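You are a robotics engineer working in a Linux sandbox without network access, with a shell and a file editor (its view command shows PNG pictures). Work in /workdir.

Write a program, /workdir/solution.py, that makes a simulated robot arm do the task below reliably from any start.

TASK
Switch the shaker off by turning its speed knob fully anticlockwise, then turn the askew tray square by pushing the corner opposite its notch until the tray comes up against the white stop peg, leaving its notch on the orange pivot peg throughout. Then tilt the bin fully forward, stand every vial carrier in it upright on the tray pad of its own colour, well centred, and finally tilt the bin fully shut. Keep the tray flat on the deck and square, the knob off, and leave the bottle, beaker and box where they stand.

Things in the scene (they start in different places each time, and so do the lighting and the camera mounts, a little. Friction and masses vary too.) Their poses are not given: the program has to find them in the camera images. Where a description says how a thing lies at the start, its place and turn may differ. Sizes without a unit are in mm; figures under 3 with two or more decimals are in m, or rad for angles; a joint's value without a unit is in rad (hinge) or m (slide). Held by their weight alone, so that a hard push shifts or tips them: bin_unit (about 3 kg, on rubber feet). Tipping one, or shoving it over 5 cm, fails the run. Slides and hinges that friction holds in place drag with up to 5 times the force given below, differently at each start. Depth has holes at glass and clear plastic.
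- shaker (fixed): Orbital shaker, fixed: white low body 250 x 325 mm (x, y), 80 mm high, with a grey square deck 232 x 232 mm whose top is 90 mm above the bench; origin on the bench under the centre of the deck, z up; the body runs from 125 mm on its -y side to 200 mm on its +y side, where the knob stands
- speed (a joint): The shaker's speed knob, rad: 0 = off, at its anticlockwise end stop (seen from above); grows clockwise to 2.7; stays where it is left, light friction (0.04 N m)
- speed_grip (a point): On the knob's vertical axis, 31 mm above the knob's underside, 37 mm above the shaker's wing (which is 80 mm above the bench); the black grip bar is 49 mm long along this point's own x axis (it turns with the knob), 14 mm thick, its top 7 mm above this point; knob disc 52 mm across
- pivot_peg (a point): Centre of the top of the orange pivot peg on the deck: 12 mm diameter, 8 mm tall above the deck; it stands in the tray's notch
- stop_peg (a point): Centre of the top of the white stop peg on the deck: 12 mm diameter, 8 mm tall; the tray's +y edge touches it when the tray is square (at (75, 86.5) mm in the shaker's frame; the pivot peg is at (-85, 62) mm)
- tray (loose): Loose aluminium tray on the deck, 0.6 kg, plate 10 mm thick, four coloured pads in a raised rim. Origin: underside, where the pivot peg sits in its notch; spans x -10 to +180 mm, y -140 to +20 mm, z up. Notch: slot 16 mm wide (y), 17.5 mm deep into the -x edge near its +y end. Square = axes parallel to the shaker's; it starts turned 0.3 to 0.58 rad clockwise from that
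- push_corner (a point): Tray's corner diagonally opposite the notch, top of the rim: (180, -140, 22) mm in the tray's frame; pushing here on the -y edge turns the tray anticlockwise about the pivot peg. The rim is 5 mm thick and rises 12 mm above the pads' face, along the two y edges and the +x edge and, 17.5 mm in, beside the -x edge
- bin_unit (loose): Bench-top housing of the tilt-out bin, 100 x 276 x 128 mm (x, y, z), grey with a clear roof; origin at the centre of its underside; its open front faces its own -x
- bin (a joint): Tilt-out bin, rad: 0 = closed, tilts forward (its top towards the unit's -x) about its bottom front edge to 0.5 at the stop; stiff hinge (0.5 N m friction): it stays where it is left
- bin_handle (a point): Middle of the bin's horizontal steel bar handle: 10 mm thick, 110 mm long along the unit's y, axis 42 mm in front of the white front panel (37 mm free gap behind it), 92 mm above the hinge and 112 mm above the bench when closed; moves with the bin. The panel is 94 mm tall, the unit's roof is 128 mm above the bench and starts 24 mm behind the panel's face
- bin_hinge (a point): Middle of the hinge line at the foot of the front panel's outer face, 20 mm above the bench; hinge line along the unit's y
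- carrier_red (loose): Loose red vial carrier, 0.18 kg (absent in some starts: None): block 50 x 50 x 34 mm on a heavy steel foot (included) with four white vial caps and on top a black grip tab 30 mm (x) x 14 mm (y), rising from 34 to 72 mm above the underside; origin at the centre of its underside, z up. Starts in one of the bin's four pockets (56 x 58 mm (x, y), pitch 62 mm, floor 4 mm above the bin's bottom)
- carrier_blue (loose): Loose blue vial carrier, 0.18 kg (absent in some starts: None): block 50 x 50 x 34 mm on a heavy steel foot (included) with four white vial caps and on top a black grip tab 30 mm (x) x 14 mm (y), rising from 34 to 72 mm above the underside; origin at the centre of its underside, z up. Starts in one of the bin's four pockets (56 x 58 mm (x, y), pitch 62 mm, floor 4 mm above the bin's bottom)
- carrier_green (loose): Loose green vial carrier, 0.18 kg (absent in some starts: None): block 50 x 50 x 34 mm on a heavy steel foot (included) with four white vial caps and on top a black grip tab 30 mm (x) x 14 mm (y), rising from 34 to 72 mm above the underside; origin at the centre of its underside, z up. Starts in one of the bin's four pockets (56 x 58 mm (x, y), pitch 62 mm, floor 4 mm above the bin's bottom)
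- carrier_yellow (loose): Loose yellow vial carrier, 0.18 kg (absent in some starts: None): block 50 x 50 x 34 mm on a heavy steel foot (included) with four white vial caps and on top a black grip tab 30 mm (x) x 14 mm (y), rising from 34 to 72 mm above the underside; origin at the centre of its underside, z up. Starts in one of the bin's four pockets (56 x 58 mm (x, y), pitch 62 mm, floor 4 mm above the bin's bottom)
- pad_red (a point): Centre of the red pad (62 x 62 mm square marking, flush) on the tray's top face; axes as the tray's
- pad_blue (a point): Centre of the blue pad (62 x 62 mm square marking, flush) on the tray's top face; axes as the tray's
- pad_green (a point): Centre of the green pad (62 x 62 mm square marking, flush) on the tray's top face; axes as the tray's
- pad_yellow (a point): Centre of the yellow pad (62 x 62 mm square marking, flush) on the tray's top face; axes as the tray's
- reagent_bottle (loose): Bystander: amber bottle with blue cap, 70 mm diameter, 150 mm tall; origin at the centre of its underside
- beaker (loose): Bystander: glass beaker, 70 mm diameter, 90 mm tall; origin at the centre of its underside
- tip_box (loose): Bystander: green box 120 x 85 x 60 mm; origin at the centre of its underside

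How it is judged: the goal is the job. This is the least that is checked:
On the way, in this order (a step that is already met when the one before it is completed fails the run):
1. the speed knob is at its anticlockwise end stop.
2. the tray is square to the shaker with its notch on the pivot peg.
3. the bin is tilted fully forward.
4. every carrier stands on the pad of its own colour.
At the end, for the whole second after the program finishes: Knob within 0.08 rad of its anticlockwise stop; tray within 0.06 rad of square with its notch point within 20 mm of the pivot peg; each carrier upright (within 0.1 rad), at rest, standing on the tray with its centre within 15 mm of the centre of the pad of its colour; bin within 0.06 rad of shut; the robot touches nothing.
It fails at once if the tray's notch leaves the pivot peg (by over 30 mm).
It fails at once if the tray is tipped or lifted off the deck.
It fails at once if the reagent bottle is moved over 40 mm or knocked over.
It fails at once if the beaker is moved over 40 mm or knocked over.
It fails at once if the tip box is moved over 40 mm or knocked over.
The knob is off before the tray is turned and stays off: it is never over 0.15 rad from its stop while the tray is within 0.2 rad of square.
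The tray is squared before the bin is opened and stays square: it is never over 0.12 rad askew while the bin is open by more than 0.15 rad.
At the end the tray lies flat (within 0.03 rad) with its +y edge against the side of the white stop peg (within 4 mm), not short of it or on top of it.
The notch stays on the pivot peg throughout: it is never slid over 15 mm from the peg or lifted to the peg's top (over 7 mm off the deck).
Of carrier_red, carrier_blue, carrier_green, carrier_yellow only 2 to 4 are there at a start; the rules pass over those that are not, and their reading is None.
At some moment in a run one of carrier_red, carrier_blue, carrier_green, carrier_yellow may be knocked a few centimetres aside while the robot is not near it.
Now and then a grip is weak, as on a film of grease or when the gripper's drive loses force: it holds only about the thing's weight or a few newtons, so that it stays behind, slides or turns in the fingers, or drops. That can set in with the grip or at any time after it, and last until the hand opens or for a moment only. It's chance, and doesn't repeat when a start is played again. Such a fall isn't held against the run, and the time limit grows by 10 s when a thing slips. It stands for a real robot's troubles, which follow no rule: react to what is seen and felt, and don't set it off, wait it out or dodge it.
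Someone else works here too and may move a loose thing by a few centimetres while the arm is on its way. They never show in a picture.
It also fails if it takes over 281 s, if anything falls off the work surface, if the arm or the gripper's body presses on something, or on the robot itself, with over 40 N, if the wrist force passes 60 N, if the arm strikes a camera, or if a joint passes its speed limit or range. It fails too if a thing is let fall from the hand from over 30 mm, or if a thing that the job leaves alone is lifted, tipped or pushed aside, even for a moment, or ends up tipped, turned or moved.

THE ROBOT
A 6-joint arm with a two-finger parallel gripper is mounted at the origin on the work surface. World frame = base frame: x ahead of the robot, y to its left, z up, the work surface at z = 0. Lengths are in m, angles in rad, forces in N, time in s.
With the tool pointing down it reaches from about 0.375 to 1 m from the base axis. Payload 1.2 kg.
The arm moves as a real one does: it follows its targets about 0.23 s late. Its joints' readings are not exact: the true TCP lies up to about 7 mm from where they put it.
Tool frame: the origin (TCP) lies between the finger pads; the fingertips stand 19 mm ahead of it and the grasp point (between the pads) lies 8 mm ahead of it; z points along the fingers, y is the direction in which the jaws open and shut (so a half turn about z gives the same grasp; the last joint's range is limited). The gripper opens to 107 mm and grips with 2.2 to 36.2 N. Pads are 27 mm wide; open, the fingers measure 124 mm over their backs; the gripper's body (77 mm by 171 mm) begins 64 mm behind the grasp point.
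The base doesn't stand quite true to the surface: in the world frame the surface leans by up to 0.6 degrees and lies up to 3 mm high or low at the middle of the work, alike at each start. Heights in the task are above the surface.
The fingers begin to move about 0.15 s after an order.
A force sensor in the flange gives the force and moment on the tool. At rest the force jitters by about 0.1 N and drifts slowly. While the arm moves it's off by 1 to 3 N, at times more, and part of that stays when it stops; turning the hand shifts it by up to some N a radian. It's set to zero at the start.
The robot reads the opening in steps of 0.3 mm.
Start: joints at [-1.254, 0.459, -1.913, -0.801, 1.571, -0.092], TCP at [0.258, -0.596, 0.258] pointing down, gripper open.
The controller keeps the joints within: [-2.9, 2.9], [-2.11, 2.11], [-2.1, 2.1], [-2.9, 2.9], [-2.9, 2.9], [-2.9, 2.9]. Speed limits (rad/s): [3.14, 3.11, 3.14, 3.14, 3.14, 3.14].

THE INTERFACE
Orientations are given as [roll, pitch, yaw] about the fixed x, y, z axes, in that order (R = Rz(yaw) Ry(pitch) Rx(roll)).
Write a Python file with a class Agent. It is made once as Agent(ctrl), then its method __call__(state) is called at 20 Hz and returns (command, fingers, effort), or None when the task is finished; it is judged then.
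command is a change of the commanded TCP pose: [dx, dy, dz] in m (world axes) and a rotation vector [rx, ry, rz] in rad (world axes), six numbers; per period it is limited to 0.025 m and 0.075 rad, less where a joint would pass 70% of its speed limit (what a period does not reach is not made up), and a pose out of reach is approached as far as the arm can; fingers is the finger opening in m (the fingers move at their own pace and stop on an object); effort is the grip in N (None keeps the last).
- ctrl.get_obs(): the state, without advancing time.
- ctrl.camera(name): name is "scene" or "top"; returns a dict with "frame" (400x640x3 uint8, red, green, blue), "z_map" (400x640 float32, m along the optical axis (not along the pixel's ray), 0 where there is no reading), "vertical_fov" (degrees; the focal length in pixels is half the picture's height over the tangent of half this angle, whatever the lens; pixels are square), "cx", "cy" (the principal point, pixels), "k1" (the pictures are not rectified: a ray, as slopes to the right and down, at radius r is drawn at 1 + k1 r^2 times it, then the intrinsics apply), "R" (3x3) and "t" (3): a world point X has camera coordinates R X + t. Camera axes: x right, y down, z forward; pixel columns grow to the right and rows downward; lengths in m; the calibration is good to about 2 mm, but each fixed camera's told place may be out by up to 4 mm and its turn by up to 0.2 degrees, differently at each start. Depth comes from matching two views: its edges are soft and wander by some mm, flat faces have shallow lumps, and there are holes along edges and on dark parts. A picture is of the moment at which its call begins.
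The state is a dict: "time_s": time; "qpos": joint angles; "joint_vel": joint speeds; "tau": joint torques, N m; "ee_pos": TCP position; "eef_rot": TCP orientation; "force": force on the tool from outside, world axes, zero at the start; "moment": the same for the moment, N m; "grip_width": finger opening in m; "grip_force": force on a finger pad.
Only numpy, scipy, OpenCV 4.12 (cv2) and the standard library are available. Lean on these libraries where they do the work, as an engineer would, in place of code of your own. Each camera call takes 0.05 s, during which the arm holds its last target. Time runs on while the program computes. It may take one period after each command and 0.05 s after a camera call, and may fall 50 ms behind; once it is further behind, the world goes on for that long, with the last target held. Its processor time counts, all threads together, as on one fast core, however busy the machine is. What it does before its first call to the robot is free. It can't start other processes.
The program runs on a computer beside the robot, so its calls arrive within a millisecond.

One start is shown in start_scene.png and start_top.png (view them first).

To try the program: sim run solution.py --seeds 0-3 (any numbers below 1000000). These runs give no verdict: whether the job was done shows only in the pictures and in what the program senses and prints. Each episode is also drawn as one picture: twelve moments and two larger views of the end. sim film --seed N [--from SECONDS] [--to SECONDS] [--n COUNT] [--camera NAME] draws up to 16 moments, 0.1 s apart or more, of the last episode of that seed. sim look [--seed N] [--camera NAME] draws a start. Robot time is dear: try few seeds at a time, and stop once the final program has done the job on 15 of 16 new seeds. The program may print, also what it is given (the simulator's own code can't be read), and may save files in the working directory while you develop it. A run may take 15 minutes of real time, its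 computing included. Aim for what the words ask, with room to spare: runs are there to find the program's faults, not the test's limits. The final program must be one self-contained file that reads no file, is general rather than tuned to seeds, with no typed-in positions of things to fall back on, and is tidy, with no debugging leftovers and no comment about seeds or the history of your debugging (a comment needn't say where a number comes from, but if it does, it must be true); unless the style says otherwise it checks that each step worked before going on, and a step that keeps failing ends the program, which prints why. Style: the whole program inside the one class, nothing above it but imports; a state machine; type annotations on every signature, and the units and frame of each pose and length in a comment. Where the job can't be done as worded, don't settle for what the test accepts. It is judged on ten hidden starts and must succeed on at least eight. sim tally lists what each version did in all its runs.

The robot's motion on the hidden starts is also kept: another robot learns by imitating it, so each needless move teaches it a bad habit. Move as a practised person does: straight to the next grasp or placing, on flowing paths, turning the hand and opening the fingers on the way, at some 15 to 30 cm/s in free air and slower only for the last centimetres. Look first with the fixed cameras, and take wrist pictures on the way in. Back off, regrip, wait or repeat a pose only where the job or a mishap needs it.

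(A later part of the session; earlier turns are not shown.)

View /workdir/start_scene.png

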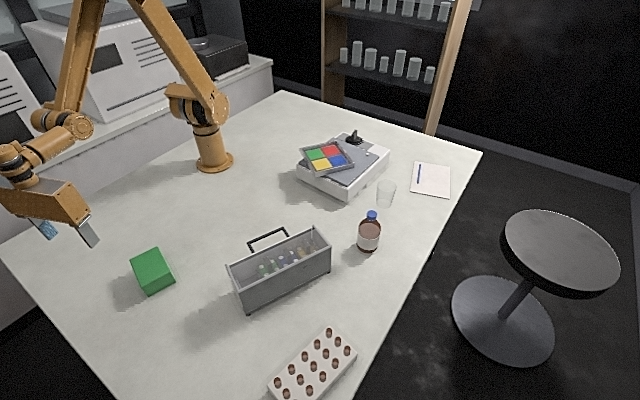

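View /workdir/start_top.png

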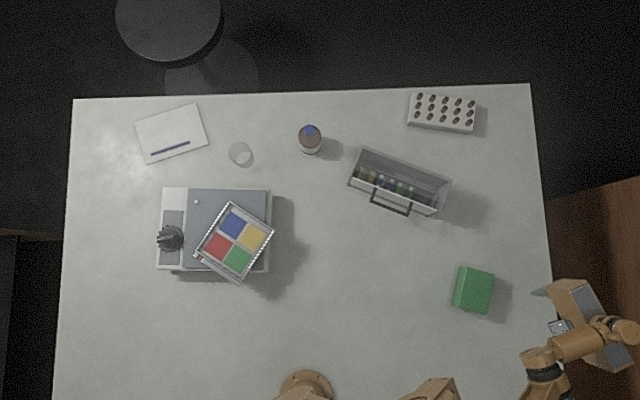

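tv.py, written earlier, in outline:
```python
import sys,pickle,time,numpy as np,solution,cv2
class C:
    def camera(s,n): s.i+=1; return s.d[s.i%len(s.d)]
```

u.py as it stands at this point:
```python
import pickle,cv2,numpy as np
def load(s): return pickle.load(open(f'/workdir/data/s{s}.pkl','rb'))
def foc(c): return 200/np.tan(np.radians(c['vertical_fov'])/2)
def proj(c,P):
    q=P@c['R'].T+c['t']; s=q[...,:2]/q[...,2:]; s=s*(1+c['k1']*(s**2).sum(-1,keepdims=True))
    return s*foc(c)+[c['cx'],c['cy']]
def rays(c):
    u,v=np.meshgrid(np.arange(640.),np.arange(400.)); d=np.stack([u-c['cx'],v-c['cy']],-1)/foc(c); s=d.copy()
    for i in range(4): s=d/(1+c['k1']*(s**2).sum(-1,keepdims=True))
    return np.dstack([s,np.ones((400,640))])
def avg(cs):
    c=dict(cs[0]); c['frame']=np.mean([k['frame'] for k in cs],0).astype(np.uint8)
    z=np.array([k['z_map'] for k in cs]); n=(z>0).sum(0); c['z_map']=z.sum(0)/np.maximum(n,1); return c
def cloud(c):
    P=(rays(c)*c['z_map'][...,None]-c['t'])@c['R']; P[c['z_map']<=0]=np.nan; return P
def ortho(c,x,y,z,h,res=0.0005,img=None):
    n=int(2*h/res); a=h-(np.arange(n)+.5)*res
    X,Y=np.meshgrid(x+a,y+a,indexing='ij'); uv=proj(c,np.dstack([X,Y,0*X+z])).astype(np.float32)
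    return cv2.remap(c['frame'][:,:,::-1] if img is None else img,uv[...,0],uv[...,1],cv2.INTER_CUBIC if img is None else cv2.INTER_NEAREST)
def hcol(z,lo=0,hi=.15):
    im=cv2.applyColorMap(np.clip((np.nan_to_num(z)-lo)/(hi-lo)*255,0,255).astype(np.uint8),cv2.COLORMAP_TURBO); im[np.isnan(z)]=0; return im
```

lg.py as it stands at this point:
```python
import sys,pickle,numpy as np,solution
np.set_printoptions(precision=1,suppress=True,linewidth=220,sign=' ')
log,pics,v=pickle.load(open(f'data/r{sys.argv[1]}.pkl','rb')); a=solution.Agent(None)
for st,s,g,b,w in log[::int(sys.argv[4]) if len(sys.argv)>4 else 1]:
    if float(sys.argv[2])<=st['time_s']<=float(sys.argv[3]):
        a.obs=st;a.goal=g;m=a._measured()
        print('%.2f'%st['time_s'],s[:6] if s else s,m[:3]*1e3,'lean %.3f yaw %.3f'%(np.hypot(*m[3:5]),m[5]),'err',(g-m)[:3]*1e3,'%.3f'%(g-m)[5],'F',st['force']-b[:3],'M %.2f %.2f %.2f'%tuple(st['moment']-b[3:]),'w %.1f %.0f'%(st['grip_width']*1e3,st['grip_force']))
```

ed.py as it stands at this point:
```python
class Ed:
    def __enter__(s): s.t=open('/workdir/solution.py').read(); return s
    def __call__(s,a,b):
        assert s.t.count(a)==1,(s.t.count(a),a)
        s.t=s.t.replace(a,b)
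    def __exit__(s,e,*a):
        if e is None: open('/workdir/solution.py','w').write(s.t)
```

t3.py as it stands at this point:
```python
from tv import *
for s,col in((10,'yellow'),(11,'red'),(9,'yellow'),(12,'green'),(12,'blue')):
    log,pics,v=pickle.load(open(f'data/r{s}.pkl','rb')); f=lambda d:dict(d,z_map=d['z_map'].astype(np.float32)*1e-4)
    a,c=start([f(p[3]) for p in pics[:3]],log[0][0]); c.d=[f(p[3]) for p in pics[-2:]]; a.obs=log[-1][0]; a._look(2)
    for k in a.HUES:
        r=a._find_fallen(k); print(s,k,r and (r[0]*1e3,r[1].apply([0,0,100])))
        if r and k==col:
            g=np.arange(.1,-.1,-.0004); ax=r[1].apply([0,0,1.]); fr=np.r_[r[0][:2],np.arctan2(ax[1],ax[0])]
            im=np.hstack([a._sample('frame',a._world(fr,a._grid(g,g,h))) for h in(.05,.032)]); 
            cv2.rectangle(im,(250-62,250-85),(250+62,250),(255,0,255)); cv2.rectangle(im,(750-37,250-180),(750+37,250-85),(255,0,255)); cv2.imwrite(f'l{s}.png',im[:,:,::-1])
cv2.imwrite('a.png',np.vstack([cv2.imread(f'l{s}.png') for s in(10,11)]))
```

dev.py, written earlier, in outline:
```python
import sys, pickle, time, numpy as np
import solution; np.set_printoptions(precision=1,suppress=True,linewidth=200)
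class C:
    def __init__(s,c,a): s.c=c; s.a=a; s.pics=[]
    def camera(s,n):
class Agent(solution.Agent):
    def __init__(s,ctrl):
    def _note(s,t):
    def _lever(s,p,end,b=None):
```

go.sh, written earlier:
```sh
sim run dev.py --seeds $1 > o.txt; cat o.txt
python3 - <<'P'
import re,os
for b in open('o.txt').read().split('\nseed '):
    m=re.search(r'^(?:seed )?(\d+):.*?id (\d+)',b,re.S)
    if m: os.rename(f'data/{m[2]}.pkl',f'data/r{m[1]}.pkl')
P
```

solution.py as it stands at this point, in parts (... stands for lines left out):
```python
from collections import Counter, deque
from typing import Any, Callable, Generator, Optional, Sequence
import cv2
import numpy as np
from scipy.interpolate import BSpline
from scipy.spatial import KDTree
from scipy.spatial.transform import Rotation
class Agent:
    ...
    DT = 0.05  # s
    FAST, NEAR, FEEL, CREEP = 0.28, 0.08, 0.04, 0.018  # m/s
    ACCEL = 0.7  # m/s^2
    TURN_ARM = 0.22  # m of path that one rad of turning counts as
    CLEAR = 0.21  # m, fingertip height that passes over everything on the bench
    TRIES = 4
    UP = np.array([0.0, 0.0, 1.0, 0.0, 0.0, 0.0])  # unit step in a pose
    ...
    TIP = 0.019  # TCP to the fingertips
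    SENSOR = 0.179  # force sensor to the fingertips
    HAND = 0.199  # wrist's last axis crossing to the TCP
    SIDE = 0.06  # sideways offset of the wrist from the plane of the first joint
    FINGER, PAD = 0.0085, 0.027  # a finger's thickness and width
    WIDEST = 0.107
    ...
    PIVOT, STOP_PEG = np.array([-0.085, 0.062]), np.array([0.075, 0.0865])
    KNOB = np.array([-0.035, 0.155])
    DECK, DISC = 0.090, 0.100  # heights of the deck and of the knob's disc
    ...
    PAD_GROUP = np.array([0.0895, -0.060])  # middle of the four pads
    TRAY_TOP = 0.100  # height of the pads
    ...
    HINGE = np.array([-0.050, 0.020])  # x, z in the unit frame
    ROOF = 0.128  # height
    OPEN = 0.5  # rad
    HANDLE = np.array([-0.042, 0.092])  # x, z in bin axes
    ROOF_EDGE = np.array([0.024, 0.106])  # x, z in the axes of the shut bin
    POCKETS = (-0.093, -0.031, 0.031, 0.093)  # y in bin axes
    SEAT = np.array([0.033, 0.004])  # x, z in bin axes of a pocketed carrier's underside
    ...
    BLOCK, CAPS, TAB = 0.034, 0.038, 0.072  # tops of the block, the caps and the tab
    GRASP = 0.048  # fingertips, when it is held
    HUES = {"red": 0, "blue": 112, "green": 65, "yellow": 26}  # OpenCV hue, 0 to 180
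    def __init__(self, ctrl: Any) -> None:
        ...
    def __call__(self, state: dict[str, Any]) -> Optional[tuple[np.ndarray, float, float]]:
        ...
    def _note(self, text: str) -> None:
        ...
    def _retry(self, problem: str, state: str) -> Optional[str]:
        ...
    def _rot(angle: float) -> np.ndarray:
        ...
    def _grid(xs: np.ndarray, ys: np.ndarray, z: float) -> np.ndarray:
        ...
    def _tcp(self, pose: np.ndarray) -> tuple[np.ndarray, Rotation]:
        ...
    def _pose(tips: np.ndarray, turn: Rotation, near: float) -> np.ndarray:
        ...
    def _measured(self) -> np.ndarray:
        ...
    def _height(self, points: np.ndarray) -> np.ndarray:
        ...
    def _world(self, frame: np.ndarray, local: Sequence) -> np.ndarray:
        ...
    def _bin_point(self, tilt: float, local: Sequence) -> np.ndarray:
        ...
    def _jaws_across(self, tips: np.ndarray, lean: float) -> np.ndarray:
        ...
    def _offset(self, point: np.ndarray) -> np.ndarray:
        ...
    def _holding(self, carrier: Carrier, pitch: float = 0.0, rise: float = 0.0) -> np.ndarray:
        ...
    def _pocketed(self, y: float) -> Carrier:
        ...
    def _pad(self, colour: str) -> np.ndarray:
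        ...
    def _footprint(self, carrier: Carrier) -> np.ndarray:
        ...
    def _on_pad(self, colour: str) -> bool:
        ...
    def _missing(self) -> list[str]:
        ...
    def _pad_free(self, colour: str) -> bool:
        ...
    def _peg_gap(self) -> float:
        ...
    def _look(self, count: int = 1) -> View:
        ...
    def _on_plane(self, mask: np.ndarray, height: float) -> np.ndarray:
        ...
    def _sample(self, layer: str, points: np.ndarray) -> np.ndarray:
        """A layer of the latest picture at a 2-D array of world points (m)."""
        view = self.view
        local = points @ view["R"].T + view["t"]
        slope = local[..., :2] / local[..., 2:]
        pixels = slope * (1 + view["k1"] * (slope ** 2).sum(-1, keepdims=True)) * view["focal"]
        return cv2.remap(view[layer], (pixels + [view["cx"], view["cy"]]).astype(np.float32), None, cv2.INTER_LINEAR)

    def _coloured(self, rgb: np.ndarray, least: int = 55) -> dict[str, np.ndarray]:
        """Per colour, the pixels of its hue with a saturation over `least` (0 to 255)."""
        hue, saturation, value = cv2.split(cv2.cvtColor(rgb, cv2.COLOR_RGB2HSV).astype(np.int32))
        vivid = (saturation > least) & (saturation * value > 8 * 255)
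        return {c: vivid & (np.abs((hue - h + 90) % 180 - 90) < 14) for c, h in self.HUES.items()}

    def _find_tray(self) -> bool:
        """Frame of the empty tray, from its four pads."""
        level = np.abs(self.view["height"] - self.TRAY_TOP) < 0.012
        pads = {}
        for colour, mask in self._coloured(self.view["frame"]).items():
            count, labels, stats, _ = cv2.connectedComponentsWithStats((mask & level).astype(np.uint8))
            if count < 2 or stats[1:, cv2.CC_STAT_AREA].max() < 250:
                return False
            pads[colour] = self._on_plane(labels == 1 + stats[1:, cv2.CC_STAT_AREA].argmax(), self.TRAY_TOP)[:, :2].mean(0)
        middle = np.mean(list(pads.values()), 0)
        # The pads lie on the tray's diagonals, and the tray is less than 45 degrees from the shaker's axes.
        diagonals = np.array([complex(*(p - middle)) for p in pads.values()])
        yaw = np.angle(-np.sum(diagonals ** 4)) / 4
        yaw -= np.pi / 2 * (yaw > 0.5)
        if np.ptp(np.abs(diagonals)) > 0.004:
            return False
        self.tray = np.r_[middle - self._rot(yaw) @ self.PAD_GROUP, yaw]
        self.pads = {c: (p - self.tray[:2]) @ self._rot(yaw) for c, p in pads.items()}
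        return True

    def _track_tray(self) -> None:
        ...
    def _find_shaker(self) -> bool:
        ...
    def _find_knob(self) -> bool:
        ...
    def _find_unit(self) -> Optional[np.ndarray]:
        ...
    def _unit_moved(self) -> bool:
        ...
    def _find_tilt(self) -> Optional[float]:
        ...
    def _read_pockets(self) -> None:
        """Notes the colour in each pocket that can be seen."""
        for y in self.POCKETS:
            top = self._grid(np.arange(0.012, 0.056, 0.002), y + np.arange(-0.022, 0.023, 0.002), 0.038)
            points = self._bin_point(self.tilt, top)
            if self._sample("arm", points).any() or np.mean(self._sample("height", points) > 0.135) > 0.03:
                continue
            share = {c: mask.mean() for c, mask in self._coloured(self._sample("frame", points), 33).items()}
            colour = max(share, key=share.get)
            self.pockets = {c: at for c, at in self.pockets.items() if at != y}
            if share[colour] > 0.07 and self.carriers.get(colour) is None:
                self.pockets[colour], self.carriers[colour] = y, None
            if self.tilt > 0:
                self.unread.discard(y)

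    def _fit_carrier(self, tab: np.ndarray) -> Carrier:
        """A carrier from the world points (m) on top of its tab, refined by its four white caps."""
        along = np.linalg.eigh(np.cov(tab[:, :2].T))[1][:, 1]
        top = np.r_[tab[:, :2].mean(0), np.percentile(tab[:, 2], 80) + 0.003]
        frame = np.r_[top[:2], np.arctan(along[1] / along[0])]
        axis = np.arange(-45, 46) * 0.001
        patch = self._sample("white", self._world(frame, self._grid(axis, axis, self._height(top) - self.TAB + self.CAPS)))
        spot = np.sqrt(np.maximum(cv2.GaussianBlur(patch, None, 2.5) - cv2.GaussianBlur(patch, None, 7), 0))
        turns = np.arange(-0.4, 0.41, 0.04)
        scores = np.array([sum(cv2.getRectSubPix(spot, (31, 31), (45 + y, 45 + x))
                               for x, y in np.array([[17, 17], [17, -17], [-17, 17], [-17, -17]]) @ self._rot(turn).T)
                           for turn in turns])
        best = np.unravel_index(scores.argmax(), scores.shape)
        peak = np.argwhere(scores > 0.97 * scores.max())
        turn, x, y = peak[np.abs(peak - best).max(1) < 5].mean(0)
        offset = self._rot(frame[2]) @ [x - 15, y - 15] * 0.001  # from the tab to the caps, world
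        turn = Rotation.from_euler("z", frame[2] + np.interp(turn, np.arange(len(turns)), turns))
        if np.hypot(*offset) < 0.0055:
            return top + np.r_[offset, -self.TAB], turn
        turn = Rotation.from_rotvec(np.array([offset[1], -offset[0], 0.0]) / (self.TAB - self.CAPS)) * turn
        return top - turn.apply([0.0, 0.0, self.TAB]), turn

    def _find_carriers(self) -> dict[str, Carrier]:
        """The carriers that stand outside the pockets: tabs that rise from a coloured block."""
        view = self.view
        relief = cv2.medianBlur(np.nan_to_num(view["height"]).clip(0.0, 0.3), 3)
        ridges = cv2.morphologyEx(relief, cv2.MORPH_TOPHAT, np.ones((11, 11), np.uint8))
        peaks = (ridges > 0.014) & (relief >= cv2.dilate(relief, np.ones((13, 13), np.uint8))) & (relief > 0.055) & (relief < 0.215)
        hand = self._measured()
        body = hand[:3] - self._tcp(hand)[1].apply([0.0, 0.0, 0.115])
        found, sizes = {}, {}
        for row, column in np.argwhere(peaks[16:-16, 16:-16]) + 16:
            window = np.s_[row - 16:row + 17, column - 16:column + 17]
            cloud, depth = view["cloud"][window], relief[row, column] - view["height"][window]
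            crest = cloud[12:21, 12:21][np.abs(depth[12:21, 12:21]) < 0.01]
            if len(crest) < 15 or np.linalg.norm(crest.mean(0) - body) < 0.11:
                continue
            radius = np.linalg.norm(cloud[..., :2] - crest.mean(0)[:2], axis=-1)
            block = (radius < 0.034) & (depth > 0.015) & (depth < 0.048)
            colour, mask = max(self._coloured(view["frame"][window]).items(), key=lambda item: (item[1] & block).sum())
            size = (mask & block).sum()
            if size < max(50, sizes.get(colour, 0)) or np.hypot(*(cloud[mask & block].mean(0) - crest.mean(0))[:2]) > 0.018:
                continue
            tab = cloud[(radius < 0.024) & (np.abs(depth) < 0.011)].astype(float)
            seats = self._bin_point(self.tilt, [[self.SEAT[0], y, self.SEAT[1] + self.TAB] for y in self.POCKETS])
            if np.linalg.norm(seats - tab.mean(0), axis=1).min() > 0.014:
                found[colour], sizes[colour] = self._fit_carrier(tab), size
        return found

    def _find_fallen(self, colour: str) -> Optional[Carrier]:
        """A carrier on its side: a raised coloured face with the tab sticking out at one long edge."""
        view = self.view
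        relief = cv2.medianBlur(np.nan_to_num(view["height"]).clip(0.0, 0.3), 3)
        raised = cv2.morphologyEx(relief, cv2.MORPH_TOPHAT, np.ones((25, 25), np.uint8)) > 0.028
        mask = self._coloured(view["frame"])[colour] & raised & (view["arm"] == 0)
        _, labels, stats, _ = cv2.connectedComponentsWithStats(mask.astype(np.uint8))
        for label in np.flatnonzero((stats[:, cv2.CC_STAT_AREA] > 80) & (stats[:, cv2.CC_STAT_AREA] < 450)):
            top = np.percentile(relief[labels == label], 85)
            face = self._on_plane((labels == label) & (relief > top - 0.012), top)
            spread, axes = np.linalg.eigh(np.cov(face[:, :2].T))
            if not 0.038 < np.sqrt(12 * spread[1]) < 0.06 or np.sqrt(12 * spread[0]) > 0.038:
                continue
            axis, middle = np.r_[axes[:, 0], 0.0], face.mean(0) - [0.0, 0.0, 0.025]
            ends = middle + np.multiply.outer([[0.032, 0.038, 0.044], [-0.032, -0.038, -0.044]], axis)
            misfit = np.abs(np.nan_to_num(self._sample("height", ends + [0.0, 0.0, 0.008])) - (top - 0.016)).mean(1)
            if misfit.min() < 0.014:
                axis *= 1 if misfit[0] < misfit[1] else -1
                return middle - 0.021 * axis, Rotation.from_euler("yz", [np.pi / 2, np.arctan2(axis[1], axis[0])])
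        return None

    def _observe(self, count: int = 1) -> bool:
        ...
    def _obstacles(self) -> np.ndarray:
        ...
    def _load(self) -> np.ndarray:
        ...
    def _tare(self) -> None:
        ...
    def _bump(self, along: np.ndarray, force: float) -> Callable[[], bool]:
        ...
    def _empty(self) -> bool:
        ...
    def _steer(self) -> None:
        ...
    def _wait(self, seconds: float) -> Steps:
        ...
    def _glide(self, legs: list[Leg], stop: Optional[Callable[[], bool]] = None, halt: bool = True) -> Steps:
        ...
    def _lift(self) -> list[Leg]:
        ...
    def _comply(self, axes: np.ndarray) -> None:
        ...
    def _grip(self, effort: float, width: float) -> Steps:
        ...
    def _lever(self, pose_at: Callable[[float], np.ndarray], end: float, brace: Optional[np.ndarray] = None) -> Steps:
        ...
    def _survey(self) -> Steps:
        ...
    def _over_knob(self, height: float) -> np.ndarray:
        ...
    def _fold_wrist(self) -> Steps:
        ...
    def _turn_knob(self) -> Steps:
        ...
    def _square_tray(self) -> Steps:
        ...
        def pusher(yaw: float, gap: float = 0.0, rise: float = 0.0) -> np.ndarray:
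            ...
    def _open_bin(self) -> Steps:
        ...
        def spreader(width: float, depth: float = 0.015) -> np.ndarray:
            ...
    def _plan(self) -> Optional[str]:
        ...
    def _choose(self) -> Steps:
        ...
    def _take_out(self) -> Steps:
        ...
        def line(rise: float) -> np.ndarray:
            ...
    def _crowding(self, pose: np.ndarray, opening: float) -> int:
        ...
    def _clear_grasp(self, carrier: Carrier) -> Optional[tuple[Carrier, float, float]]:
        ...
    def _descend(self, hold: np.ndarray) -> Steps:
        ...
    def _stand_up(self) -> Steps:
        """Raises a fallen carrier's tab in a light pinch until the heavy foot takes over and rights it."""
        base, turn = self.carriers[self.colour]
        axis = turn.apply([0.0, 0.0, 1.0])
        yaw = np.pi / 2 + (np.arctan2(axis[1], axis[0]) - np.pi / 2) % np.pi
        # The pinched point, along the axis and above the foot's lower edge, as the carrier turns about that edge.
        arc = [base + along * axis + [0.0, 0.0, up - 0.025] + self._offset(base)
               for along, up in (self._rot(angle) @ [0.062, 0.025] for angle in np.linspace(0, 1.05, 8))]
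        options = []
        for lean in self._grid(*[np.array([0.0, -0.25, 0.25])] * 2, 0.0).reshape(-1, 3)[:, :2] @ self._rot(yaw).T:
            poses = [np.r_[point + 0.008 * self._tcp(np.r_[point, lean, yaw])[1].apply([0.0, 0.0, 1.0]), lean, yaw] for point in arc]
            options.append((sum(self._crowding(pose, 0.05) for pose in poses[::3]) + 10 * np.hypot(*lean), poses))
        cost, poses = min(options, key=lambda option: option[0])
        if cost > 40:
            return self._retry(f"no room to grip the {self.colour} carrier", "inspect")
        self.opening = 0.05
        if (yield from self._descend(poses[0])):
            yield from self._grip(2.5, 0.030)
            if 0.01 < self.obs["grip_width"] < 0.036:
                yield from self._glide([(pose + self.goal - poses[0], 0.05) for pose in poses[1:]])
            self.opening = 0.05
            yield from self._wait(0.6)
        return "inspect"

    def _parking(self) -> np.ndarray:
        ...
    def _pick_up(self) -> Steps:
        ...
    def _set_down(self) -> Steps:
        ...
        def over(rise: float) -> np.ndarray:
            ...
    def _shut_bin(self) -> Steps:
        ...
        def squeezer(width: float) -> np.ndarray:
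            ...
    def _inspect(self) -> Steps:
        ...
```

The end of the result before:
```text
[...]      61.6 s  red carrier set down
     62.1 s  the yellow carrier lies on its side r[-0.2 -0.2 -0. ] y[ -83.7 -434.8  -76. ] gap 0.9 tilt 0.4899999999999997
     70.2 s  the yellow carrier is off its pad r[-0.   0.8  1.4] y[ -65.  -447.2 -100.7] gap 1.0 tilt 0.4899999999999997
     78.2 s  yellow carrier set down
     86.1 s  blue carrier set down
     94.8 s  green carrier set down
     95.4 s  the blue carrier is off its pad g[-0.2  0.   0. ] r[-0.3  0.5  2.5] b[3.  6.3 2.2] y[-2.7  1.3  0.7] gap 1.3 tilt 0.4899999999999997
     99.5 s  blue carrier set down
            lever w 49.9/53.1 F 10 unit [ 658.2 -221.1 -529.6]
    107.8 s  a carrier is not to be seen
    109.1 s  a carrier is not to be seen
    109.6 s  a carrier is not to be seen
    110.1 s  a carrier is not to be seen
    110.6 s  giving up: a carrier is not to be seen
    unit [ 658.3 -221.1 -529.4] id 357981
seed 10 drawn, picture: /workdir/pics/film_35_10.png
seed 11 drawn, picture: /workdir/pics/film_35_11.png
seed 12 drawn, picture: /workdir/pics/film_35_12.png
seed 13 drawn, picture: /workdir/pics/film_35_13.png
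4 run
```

```bash
cd /workdir; cat > t4.py <<'E'
from tv import *
from u import hcol
rows=[]
for s in sys.argv[1:]:
    log,pics,v=pickle.load(open(f'data/r{s}.pkl','rb')); f=lambda d:dict(d,z_map=d['z_map'].astype(np.float32)*1e-4)
    a,c=start([f(p[3]) for p in pics[:3]],log[0][0]); c.d=[f(p[3]) for p in pics[-2:]]; a.obs=log[-1][0]; a._look(2); a.tray=v['tray']
    print({k:((b-a._pad(k))*1e3,r.as_rotvec()*100) for k,(b,r) in a._find_carriers().items()})
    G=a._grid(np.arange(.19,-.01,-.0004),np.arange(.04,-.16,-.0004),.14)
    rows.append(np.hstack([a._sample('frame',a._world(a.tray,G))[:,:,::-1],hcol(a._sample('height',a._world(a.tray,G)),.09,.18)]))
cv2.imwrite('a.png',np.vstack(rows))
E
python3 t4.py 10 13; python3 lg.py 13 50.5 54.5 2 | cut -c1-150
```

View /workdir/a.png

```text
(True, True, True) -0.448 -0.104 1.55 tilt -0.015 {'green': -0.031, 'yellow': 0.031, 'blue': 0.093} False [] 178ms
{'blue': (array([-1.1, -1.3,  3.8]), array([  0.,   0., -11.])), 'yellow': (array([ 3.4,  2.4, -0.4]), array([  0. ,   0. , -13.6]))}
(True, True, True) -0.648 -0.065 2.04 tilt -0.015 {'green': -0.093, 'red': -0.031, 'blue': 0.031, 'yellow': 0.093} False [] 105ms
{'blue': (array([ 0.2, -0. , -1.3]), array([ 0. ,  0. , -9.5])), 'yellow': (array([-2.4,  1.5,  0.4]), array([ 0. ,  0. , -7.3])), 'red': (array([-0.3,  0.9,  2.1]), array([  0.,   0., -10.]))}
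50.55 stand_ [ 424.4 -172.6   33. ] lean 0.001 yaw 2.532 err [  0.    0.1 -11.7] -0.000 F [ 1.1 -1.5 -0. ] M -0.16 -0.29 0.02 w 49.9 0
50.65 stand_ [ 424.2 -172.5   28.8] lean 0.000 yaw 2.532 err [  0.2  -0.  -11.5] -0.000 F [ 0.8 -1.3 -0.6] M -0.15 -0.29 0.02 w 49.9 0
50.75 stand_ [ 424.  -172.4   24.6] lean 0.001 yaw 2.532 err [  0.4  -0.2 -11.2] -0.000 F [ 1.3 -1.3 -0.2] M -0.14 -0.29 -0.01 w 49.9 0
50.85 stand_ [ 424.  -172.4   20.5] lean 0.001 yaw 2.532 err [ 0.4 -0.2 -7.2] -0.000 F [ 1.2 -1.3 -0.1] M -0.15 -0.29 0.02 w 49.9 0
50.95 stand_ [ 424.1 -172.4   16.9] lean 0.001 yaw 2.532 err [ 0.4 -0.2 -3.6] -0.000 F [ 1.  -1.3 -0.6] M -0.15 -0.29 0.02 w 49.9 0
51.05 stand_ [ 424.1 -172.5   14.9] lean 0.001 yaw 2.532 err [ 0.3 -0.1 -1.6] 0.000 F [ 1.3 -1.4  0. ] M -0.15 -0.32 0.03 w 49.9 0
51.15 stand_ [ 424.3 -172.5   14.1] lean 0.000 yaw 2.532 err [ 0.1 -0.  -0.8] 0.000 F [-0.4  0.2 -0.1] M 0.01 0.00 -0.00 w 49.9 0
51.25 stand_ [ 424.5 -172.6   13.9] lean 0.000 yaw 2.532 err [-0.1  0.  -0.6] -0.000 F [-0.1  0.   0. ] M 0.02 -0.01 -0.01 w 49.9 0
51.35 stand_ [ 424.5 -172.6   13.8] lean 0.000 yaw 2.532 err [-0.1  0.  -0.5] -0.000 F [-0.3 -0.  -0. ] M -0.01 0.01 0.01 w 37.0 0
51.45 stand_ [ 424.6 -172.6   13.7] lean 0.001 yaw 2.532 err [-0.2  0.  -0.4] 0.000 F [-0.1  0.4  1. ] M -0.01 0.03 -0.03 w 30.2 2
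51.55 stand_ [ 424.6 -172.5   13.7] lean 0.000 yaw 2.532 err [ 1.4 -1.1  3.4] -0.000 F [-0.1  0.   1.4] M 0.01 0.00 -0.01 w 30.2 2
51.65 stand_ [ 424.8 -172.7   13.7] lean 0.001 yaw 2.532 err [ 3.1 -2.3  7.8] -0.000 F [-1.   0.2 -0.7] M -0.03 0.08 -0.03 w 29.9 3
51.75 stand_ [ 425.3 -173.    15.1] lean 0.001 yaw 2.532 err [ 4.7 -3.5 10.7] -0.000 F [-0.2  0.2 -0.4] M -0.05 0.10 -0.01 w 29.9 2
51.85 stand_ [ 426.9 -173.9   18.5] lean 0.001 yaw 2.532 err [ 5.6 -4.2 11.3] -0.000 F [-0.9 -0.1 -1.4] M -0.06 0.09 -0.03 w 29.9 2
51.95 stand_ [ 429.  -175.3   22.8] lean 0.000 yaw 2.533 err [ 6.2 -4.7 10.8] -0.000 F [-0.6  0.1 -0.9] M -0.04 0.08 -0.04 w 29.9 2
52.05 stand_ [ 431.3 -177.    27. ] lean 0.000 yaw 2.533 err [ 6.8 -5.1 10.2] -0.000 F [-0.1  0.3 -1.2] M 0.04 0.05 -0.01 w 29.9 2
52.15 stand_ [ 433.8 -178.8   30.9] lean 0.001 yaw 2.533 err [ 7.4 -5.5  9.5] -0.000 F [-0.4  0.6 -0.8] M 0.08 0.02 0.01 w 29.9 2
52.25 stand_ [ 436.2 -180.6   34.8] lean 0.000 yaw 2.532 err [ 8.2 -5.9  8.5] -0.000 F [-0.3  0.4 -1.1] M 0.01 -0.02 -0.01 w 20.3 0
52.35 stand_ [ 439.2 -182.8   38. ] lean 0.001 yaw 2.532 err [ 8.7 -6.2  8. ] -0.000 F [-0.9  0.2 -1.2] M 0.07 0.12 -0.02 w 2.5 0
52.45 stand_ [ 442.3 -185.    41.1] lean 0.000 yaw 2.532 err [ 9.2 -6.5  7.3] -0.000 F [-0.3  0.3 -0.2] M 0.08 0.10 -0.01 w 0.6 0
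52.55 stand_ [ 445.7 -187.3   43.9] lean 0.000 yaw 2.532 err [ 9.6 -6.8  6.4] -0.000 F [-0.2  0.5 -0.6] M 0.06 0.11 -0.00 w 0.6 0
52.65 stand_ [ 449.3 -189.9   46.8] lean 0.001 yaw 2.532 err [ 9.8 -6.9  5.2] 0.000 F [ 0.   0.1 -0.6] M 0.06 0.09 -0.02 w 0.6 0
52.75 stand_ [ 453.1 -192.5   49.5] lean 0.002 yaw 2.532 err [10.1 -7.1  3.7] 0.000 F [-1.2  0.1 -0.3] M 0.07 0.09 -0.02 w 0.6 0
52.85 stand_ [ 456.8 -195.1   51.3] lean 0.001 yaw 2.532 err [10.3 -7.3  3. ] -0.000 F [-0.8  0.9  0.2] M 0.07 0.11 -0.01 w 0.6 0
52.95 stand_ [ 460.6 -197.7   52.6] lean 0.001 yaw 2.532 err [ 7.2 -5.1  1.9] -0.000 F [-0.9  0.5  0.8] M 0.09 0.14 -0.02 w 0.6 0
53.05 stand_ [ 464.1 -200.2   53.5] lean 0.001 yaw 2.532 err [ 3.7 -2.6  1. ] -0.000 F [-0.6  0.8  0.2] M 0.07 0.10 -0.00 w 0.6 0
53.15 stand_ [ 466.1 -201.6   53.9] lean 0.000 yaw 2.532 err [ 1.7 -1.2  0.6] 0.000 F [-0.9  0.6  0.4] M 0.07 0.09 -0.01 w 0.6 0
53.25 stand_ [ 466.9 -202.2   54.2] lean 0.000 yaw 2.532 err [ 0.8 -0.6  0.3] 0.000 F [-0.9  0.2 -0.3] M 0.08 0.11 -0.02 w 0.6 0
53.35 stand_ [ 467.4 -202.5   54.6] lean 0.000 yaw 2.532 err [ 0.3 -0.3 -0. ] -0.000 F [-0.5  0.4  0.3] M 0.08 0.11 -0.03 w 0.6 0
53.45 stand_ [ 467.7 -202.7   54.7] lean 0.000 yaw 2.532 err [ 0.1 -0.1 -0.1] -0.000 F [-0.9  0.6  0.1] M 0.06 0.07 -0.02 w 13.6 1
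53.55 stand_ [ 467.9 -202.8   54.7] lean 0.001 yaw 2.532 err [-0.1  0.  -0.2] -0.000 F [-0.1  0.1 -0.6] M 0.04 0.02 -0.03 w 33.6 0
53.65 stand_ [ 467.9 -202.9   54.7] lean 0.001 yaw 2.532 err [-0.2  0.1 -0.1] -0.000 F [-0.5  0.3 -0.5] M 0.01 0.01 -0.02 w 47.7 0
53.75 stand_ [ 467.9 -202.9   54.6] lean 0.001 yaw 2.532 err [-0.2  0.1 -0.1] -0.000 F [-0.2  0.4 -0.4] M -0.00 0.03 -0.01 w 49.6 0
53.85 inspec [ 467.9 -202.9   54.6] lean 0.000 yaw 2.532 err [-0.2  0.1  5.1] -0.000 F [-0.2  0.2 -0.3] M 0.02 0.04 -0.02 w 49.9 0
53.95 inspec [ 467.6 -202.7   54.8] lean 0.001 yaw 2.532 err [-0.3 -0.2 17.2] 0.000 F [-0.   0.1 -1. ] M 0.02 0.04 -0.00 w 49.9 0
54.05 inspec [ 467.2 -202.5   57.6] lean 0.003 yaw 2.532 err [-1.4 -1.2 33.6] -0.000 F [ 0.3 -0.2 -0.8] M 0.03 0.04 -0.02 w 49.9 0
54.15 inspec [ 467.  -202.7   66.3] lean 0.003 yaw 2.532 err [-5.2 -3.  50.7] -0.000 F [-0.5  0.3 -1.3] M 0.01 0.03 -0.02 w 49.9 0
54.25 inspec [ 466.2 -203.5   81.6] lean 0.002 yaw 2.533 err [-12.1  -6.   62.1] -0.000 F [-0.3  1.1 -1.6] M 0.03 0.01 -0.01 w 49.9 0
54.35 inspec [ 464.  -205.4  102.8] lean 0.000 yaw 2.533 err [-21.7  -9.9  65.6] -0.001 F [ 0.4  1.1 -1.9] M 0.01 0.01 0.00 w 49.9 0
54.45 inspec [ 458.7 -208.5  126.9] lean 0.002 yaw 2.533 err [-32.5 -14.8  62.9] -0.001 F [ 0.7  0.7 -0.6] M 0.04 -0.00 -0.01 w 49.9 0
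```

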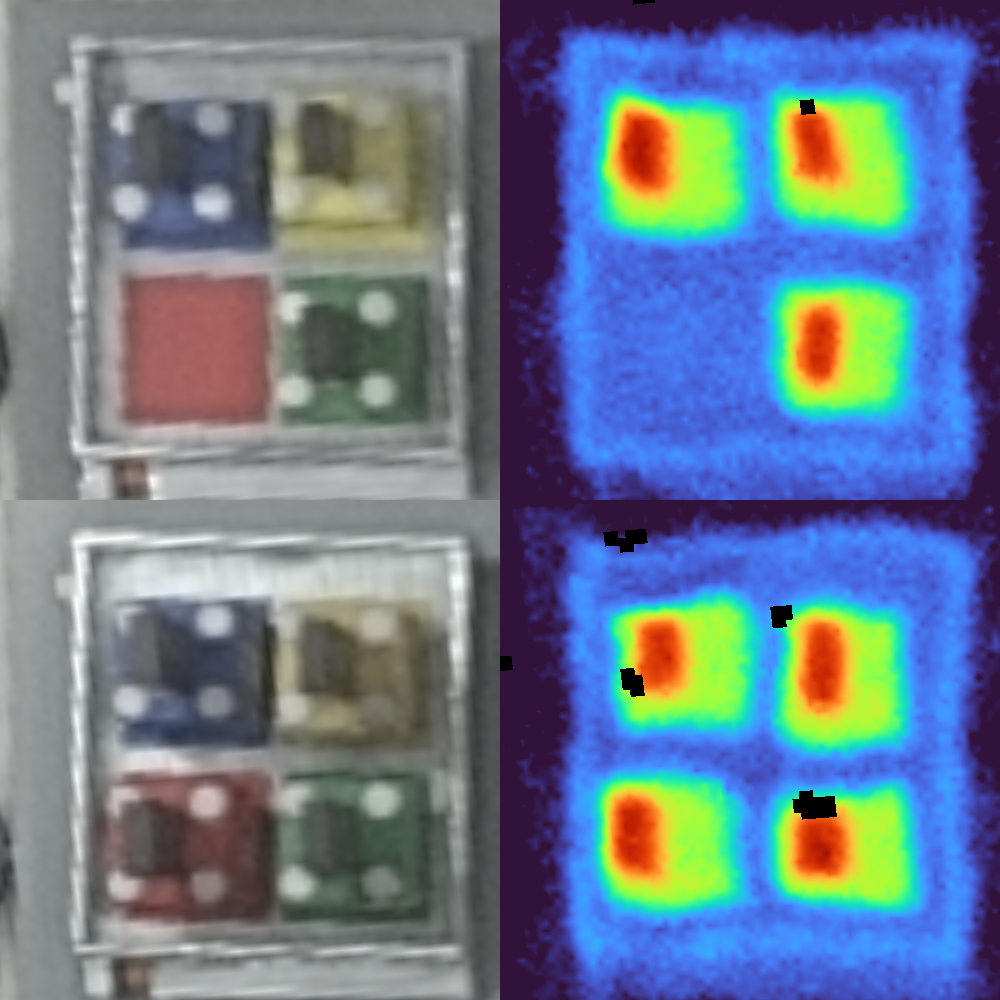

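```bash
cd /workdir; python3 - <<'E'
from ed import Ed
with Ed() as r:
    r('''    def _coloured(self, rgb: np.ndarray, least: int = 55)''','''    def _coloured(self, rgb: np.ndarray, least: int = 33)''')
    r('self._coloured(self._sample("frame", points), 33)','self._coloured(self._sample("frame", points))')
    r('for colour, mask in self._coloured(self.view["frame"]).items():','for colour, mask in self._coloured(self.view["frame"], 50).items():')
    r('if np.hypot(*offset) < 0.0055:','if np.hypot(*offset) < 0.009:  # no more than the depth wanders')
    r('[0.062, 0.025]','[0.058, 0.025]'); r('self._grip(2.5, 0.030)','self._grip(3.0, 0.030)')
    r('if size < max(50,','if size < max(40,')
E
cat > t5.py <<'E'
import re,io,contextlib,collections
src=open('solution.py').read().replace('found[colour], sizes[colour] = self._fit_carrier(tab), size','found[colour], sizes[colour] = self._fit_carrier(tab), size; S.append((colour,size,self.off,np.hypot(*(cloud[mask & block].mean(0) - crest.mean(0))[:2]),ridges[row,column],len(crest),found[colour][0]))').replace('        if np.hypot(*offset) <','        self.off=np.hypot(*offset)\n        if np.hypot(*offset) <')
import solution; solution.S=S=[]; exec(src,solution.__dict__)
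from tv import *
import glob
A=[]
for s in range(1,14):
    log,pics,v=pickle.load(open(f'data/r{s}.pkl','rb')); f=lambda d:dict(d,z_map=d['z_map'].astype(np.float32)*1e-4)
    with contextlib.redirect_stdout(io.StringIO()): a,c=start([f(p[3]) for p in pics[:3]],log[0][0])
    a.tray=v['tray']; a.tilt=.5; known=set(a.pockets)
    for t,st,n,d in pics[3:]:
        c.d=[f(d)]; a.obs=min(log,key=lambda l:abs(l[0]['time_s']-t))[0]; a._look(1); S.clear(); F=a._find_carriers()
        for x in S:
            if np.hypot(*(x[-1][:2]-a._world(a.tray,[.09,-.06,0])[:2]))<.1: A.append(x[:-1])
            else: print('elsewhere',s,round(t,1),st,x[0],x[1],x[-1]*1e3,'from unit',(x[-1][:2]-a.unit[:2])@a._rot(a.unit[2])*1e3)
    if set(F)!=known: print('final miss',s,known-set(F))
for col in a.HUES:
    B=np.array([x[1:] for x in A if x[0]==col])*[1,1e3,1e3,1e3,1]; print(col,len(B),'min',B.min(0),'med',np.median(B,0),'max',B.max(0))
E
python3 t5.py | awk '!s[$1 $2 $5 $4]++'; python3 tv.py | cut -c1-60; python3 t3.py | grep array
```

```text
elsewhere 1 34.0 take_out green 59 [ 381.4 -356.5   -9.8] from unit [-169.  -280.4]
elsewhere 2 16.7 square_tray green 58 [ 339.7 -347.5  -13.1] from unit [-321.2 -145.4]
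elsewhere 2 29.6 set_down green 57 [ 260.  -355.8   -5.7] from unit [-400.6 -135.4]
elsewhere 3 17.3 square_tray green 64 [ 581.7 -368.    30. ] from unit [ -5.8 -32.2]
elsewhere 3 17.3 square_tray red 74 [ 574.  -421.6   34.1] from unit [ -6.  -86.3]
elsewhere 3 19.6 open_bin yellow 83 [ 597.4 -243.7   31. ] from unit [-7.3 93.2]
elsewhere 4 18.9 open_bin yellow 72 [643.7 -41.   27.2] from unit [-7.2 90.8]
elsewhere 6 17.1 square_tray green 45 [ 641.3 -231.4   28.3] from unit [ -6.5 -31.1]
elsewhere 6 17.1 square_tray yellow 81 [ 617.2 -110.3   23.9] from unit [-11.   92.3]
elsewhere 6 19.1 open_bin yellow 80 [ 614.8 -107.    23. ] from unit [-12.9  95.9]
elsewhere 9 16.2 square_tray green 61 [ 499.7 -253.1   18.6] from unit [-27.3 -84.1]
elsewhere 9 30.1 inspect yellow 160 [558.7  36.1  -6.4] from unit [-13.6 210.8]
elsewhere 9 63.4 inspect red 141 [500.9 104.9  86.8] from unit [-81.2 269.9]
elsewhere 10 30.6 inspect yellow 138 [513.9 -37.2  -1.4] from unit [-198.7  138. ]
elsewhere 10 47.0 inspect blue 122 [609.5  10.9   0.2] from unit [-122.2  212.7]
elsewhere 11 12.3 turn_knob green 68 [ 571.4 -293.9   32.6] from unit [ -5.7 -92.4]
elsewhere 11 31.1 inspect red 131 [499.1 -55.   -0.1] from unit [-160.8  103.2]
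elsewhere 11 53.8 inspect green 138 [ 399.5 -272.5   -0.1] from unit [-173.5 -135.7]
elsewhere 12 12.4 turn_knob green 40 [ 587.  -255.4   29.4] from unit [-6.7 84.5]
elsewhere 12 12.4 turn_knob red 70 [ 584.4 -309.1   30.5] from unit [-5.5 30.7]
elsewhere 12 12.4 turn_knob yellow 83 [ 580.7 -368.2   29.4] from unit [ -5.1 -28.5]
elsewhere 12 12.4 turn_knob blue 63 [ 574.3 -431.2   30.3] from unit [ -7.1 -91.8]
elsewhere 12 17.7 square_tray yellow 82 [ 580.2 -367.6   29.1] from unit [ -5.6 -27.9]
elsewhere 12 33.0 inspect red 135 [539.9   0.3  -3.6] from unit [-71.4 336.3]
elsewhere 12 33.0 inspect blue 46 [ 545.  -466.7   39.4] from unit [ -33.9 -129.2]
elsewhere 12 50.8 inspect green 141 [532.8 -36.5  -4.9] from unit [-76.  299.1]
elsewhere 13 70.2 inspect yellow 131 [ 505.6 -226.2   -3.5] from unit [-129.1  -81.6]
red 202 min [145.    0.2   2.2  31.5  29. ] med [194.    2.2   7.7  36.9  41. ] max [248.    7.2  11.4  65.6  55. ]
blue 136 min [128.    0.1   3.4  31.5  28. ] med [162.    2.4   6.9  36.2  40. ] max [229.    7.9  11.2 169.4  52. ]
green 216 min [97.   0.3  3.  30.9 26. ] med [148.5   2.3   8.6  36.1  39. ] max [199.    5.9  13.   69.2  54. ]
yellow 205 min [157.    0.2   2.5  32.6  25. ] med [190.    2.5   8.4  36.2  36. ] max [239.    5.3  12.8  44.9  52. ]
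(True, True, True) -0.52 -0.146 1.66 tilt -0.01 {'blue': -0.
(True, True, True) -0.332 0.133 1.71 tilt -0.005 {'green': -
(True, True, True) -0.685 -0.118 1.27 tilt -0.005 {'green': 
(True, True, True) -0.507 0.028 1.87 tilt -0.005 {'red': -0.
(True, True, True) -0.655 -0.125 1.96 tilt -0.015 {'red': -0
(True, True, True) -0.632 -0.068 0.87 tilt -0.01 {'green': -
(True, True, True) -0.522 -0.033 2.01 tilt -0.005 {'green': 
(True, True, True) -0.431 -0.079 2.03 tilt -0.015 {'yellow':
(True, True, True) -0.387 0.087 1.02 tilt -0.015 {'red': -0.
(True, True, True) -0.243 0.085 1.02 tilt -0.01 {'green': -0
(True, True, True) -0.448 -0.104 1.55 tilt -0.015 {'green': 
(True, True, True) -0.686 -0.141 2.22 tilt -0.015 {'green': 
10 blue (array([578.4, 256.5, 120.3]), array([-32.5, -94.6,   0. ]))
```

```bash
cd /workdir; python3 - <<'E'
from ed import Ed
with Ed() as r:
    r('(ridges > 0.014)','(ridges > 0.022)'); r('if size < max(40,','if size < max(65,')
    r('''            tab = cloud[(radius < 0.024) & (np.abs(depth) < 0.011)].astype(float)
''','''            top = (radius < 0.024) & (np.abs(depth) < 0.011)
            if np.median(view["white"][window][top]) > 130 or mask[top].mean() > 0.6:  # a tab is black
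                continue
            tab = cloud[top].astype(float)
''')
    r('''        mask = self._coloured(view["frame"])[colour] & raised & (view["arm"] == 0)
        _, labels, stats, _ = cv2.connectedComponentsWithStats(mask.astype(np.uint8))
''','''        coloured = self._coloured(view["frame"])[colour]
        _, labels, stats, _ = cv2.connectedComponentsWithStats((coloured & raised & (view["arm"] == 0)).astype(np.uint8))
''')
    r('''            ends = middle +''','''            radius = np.linalg.norm(view["cloud"][..., :2] - middle[:2], axis=-1)
            if relief[radius < 0.02].max() > top + 0.014 or np.sum(coloured & (radius < 0.06) & (relief > top - 0.012)) > 1.5 * len(face):
                continue  # it stands, or is the corner of something larger
            ends = middle +''')
E
sed -i 's/len(crest),found/np.median(view["white"][window][top]),mask[top].mean(),found/; s/\[1,1e3,1e3,1e3,1\]/[1,1e3,1e3,1e3,1,100]/; s/a.tilt=.5; known/known/; s/        c.d=\[f(d)\]; a.obs/        a.tilt=.5*(st in("take_out","set_down","pick_up","inspect","shut_bin")); c.d=[f(d)]; a.obs/' t5.py
python3 t5.py | awk '!s[$1 $2 $5 $4]++'; python3 t3.py | grep array
cat > fault.py <<'E'
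import sys; sys.path.insert(0,'/workdir')
import dev, numpy as np
class Agent(dev.Agent):
    done=None
    def once(s,k):
        s.done=s.done or set(); new=k not in s.done; s.done.add(k); return new
    def _open_bin(s):
        odd=int(abs(s.shaker[0])*1e4)%2
        if s.once('unit'): s.unit=s.unit+[.025,.015,0]; print('   FAULT unit belief')
        elif s.once('gap'):
            s.at_bin[:2]+=s._rot(s.unit[2])[:,0]*(.010 if odd else -.009); print('   FAULT entry',odd)
        return (yield from super()._open_bin())
    def _square_tray(s):
        if s.once('short'):
            print('   FAULT short push'); y=s.shaker[2]; s.shaker=s.shaker-[0,0,.17]
            r=yield from super()._square_tray(); s.shaker=s.shaker+[0,0,.17]; return r
        return (yield from super()._square_tray())
    def _shut_bin(s):
        if s.once('repush'): print('   FAULT repush'); return 'square_tray'
        return (yield from super()._shut_bin())
    def _lever(s,p,end,b=None):
        if s.once('lever%d'%(b is None)): print('   FAULT lever short'); g=super()._lever(p,end,b); 
        else: return (yield from super()._lever(p,end,b))
        for _ in g:
            if abs(s.obs['grip_width']-end)<.022: s.goal=s._measured(); return
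            yield
    def __call__(s,st):
        r=super().__call__(st)
        if s.state=='turn_knob' and s.opening==0 and st['joint_vel'][5]<-.8 and not hasattr(s,'t1'): s.t1=st['time_s']; print('   FAULT knob grip')
        if r is not None and hasattr(s,'t1') and st['time_s']-s.t1<.5: return r[0],.024,r[2]
        return r
E
bash go.sh 14-15 fault.py
```

```text
final miss 1 {'red', 'yellow'}
elsewhere 3 17.3 square_tray red 74 [ 574.  -421.6   34.1] from unit [ -6.  -86.3]
elsewhere 3 19.6 open_bin yellow 83 [ 597.4 -243.7   31. ] from unit [-7.3 93.2]
elsewhere 4 18.9 open_bin yellow 72 [643.7 -41.   27.2] from unit [-7.2 90.8]
final miss 4 {'yellow'}
final miss 5 {'red'}
elsewhere 6 17.1 square_tray yellow 81 [ 617.2 -110.3   23.9] from unit [-11.   92.3]
elsewhere 6 19.1 open_bin yellow 80 [ 614.8 -107.    23. ] from unit [-12.9  95.9]
final miss 7 {'blue'}
elsewhere 10 47.0 inspect blue 122 [609.5  10.9   0.2] from unit [-122.2  212.7]
elsewhere 11 12.3 turn_knob green 68 [ 571.4 -293.9   32.6] from unit [ -5.7 -92.4]
elsewhere 11 53.8 inspect green 143 [ 399.5 -272.5   -1.4] from unit [-173.5 -135.6]
elsewhere 12 12.4 turn_knob red 70 [ 584.4 -309.1   30.5] from unit [-5.5 30.7]
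elsewhere 12 12.4 turn_knob yellow 83 [ 580.7 -368.2   29.4] from unit [ -5.1 -28.5]
elsewhere 12 12.4 turn_knob blue 69 [ 575.5 -434.8   30.1] from unit [ -5.7 -95.3]
elsewhere 12 17.7 square_tray yellow 82 [ 580.2 -367.6   29.1] from unit [ -5.6 -27.9]
final miss 12 {'red', 'green', 'blue', 'yellow'}
red 111 min [145.    0.2   3.4  31.5  56.   12.8] med [193.    2.2   8.2  37.4  86.   39.6] max [219.    4.   11.4  65.6  94.5  60. ]
blue 115 min [128.    0.1   3.4  31.5  63.    6.8] med [155.    2.7   6.4  36.4  77.5  24.5] max [221.    7.9  11.2 169.4  99.   58.1]
green 201 min [97.   0.3  3.  30.9 36.   0. ] med [144.    2.4   8.7  36.2  66.   20. ] max [199.    5.9  13.   69.2  87.   59.2]
yellow 44 min [161.    1.5   4.2  33.   56.   48.9] med [184.5   2.8   8.6  36.6  74.5  57.1] max [206.    4.9  12.8  38.4  85.   60. ]
seed 14: ran (47.05 s)
  peaks (forces smoothed over 0.04 s; joint_speed as a share of its limit): {'wrist_N': 47.67, 'joint_speed': 0.39}
  printed:
      0.0 s  knob at 1.52 rad, tray -0.38 rad askew, carriers: red, yellow, blue, green
       FAULT knob grip
     11.7 s  the knob did not come up against its stop
     15.8 s  knob off [ 0.9  0.5 -2. ]
       FAULT short push
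     19.9 s  tray against the stop peg
       FAULT unit belief
     22.1 s  the bin unit has been moved
     23.8 s  the tray stands off the stop peg
     27.2 s  tray against the stop peg
       FAULT entry 1
     29.5 s  the tray does not look square
     31.1 s  the tray stands off the stop peg
     34.8 s  tray against the stop peg
     37.1 s  the tray does not look square
     38.8 s  the tray stands off the stop peg
     42.7 s  tray against the stop peg
     45.8 s  a finger missed the gap before the roof
     45.8 s  a finger missed the gap before the roof
     45.8 s  a finger missed the gap before the roof
     45.8 s  a finger missed the gap before the roof
     45.8 s  giving up: a finger missed the gap before the roof
    unit [ 559.9 -317.8  -49.2] id 407719
seed 15: ran (32.45 s)
  peaks (forces smoothed over 0.04 s; joint_speed as a share of its limit): {'wrist_N': 43.73, 'joint_speed': 0.36}
  printed:
      0.0 s  knob at 1.56 rad, tray -0.48 rad askew, carriers: red, yellow
       FAULT knob grip
     11.6 s  the knob did not come up against its stop
     15.9 s  knob off [ 2.6  1.9 -3.3]
       FAULT short push
     20.5 s  tray against the stop peg
       FAULT unit belief
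     22.6 s  the bin unit has been moved
     24.2 s  the tray stands off the stop peg
     28.3 s  tray against the stop peg
       FAULT entry 0
     31.1 s  a finger missed the gap before the roof
     31.1 s  a finger missed the gap before the roof
     31.1 s  a finger missed the gap before the roof
     31.1 s  a finger missed the gap before the roof
     31.1 s  giving up: a finger missed the gap before the roof
    unit [ 575.4 -280.7 -345. ] id 430867
seed 14 drawn, picture: /workdir/pics/film_37_14.png
seed 15 drawn, picture: /workdir/pics/film_37_15.png
2 run
```

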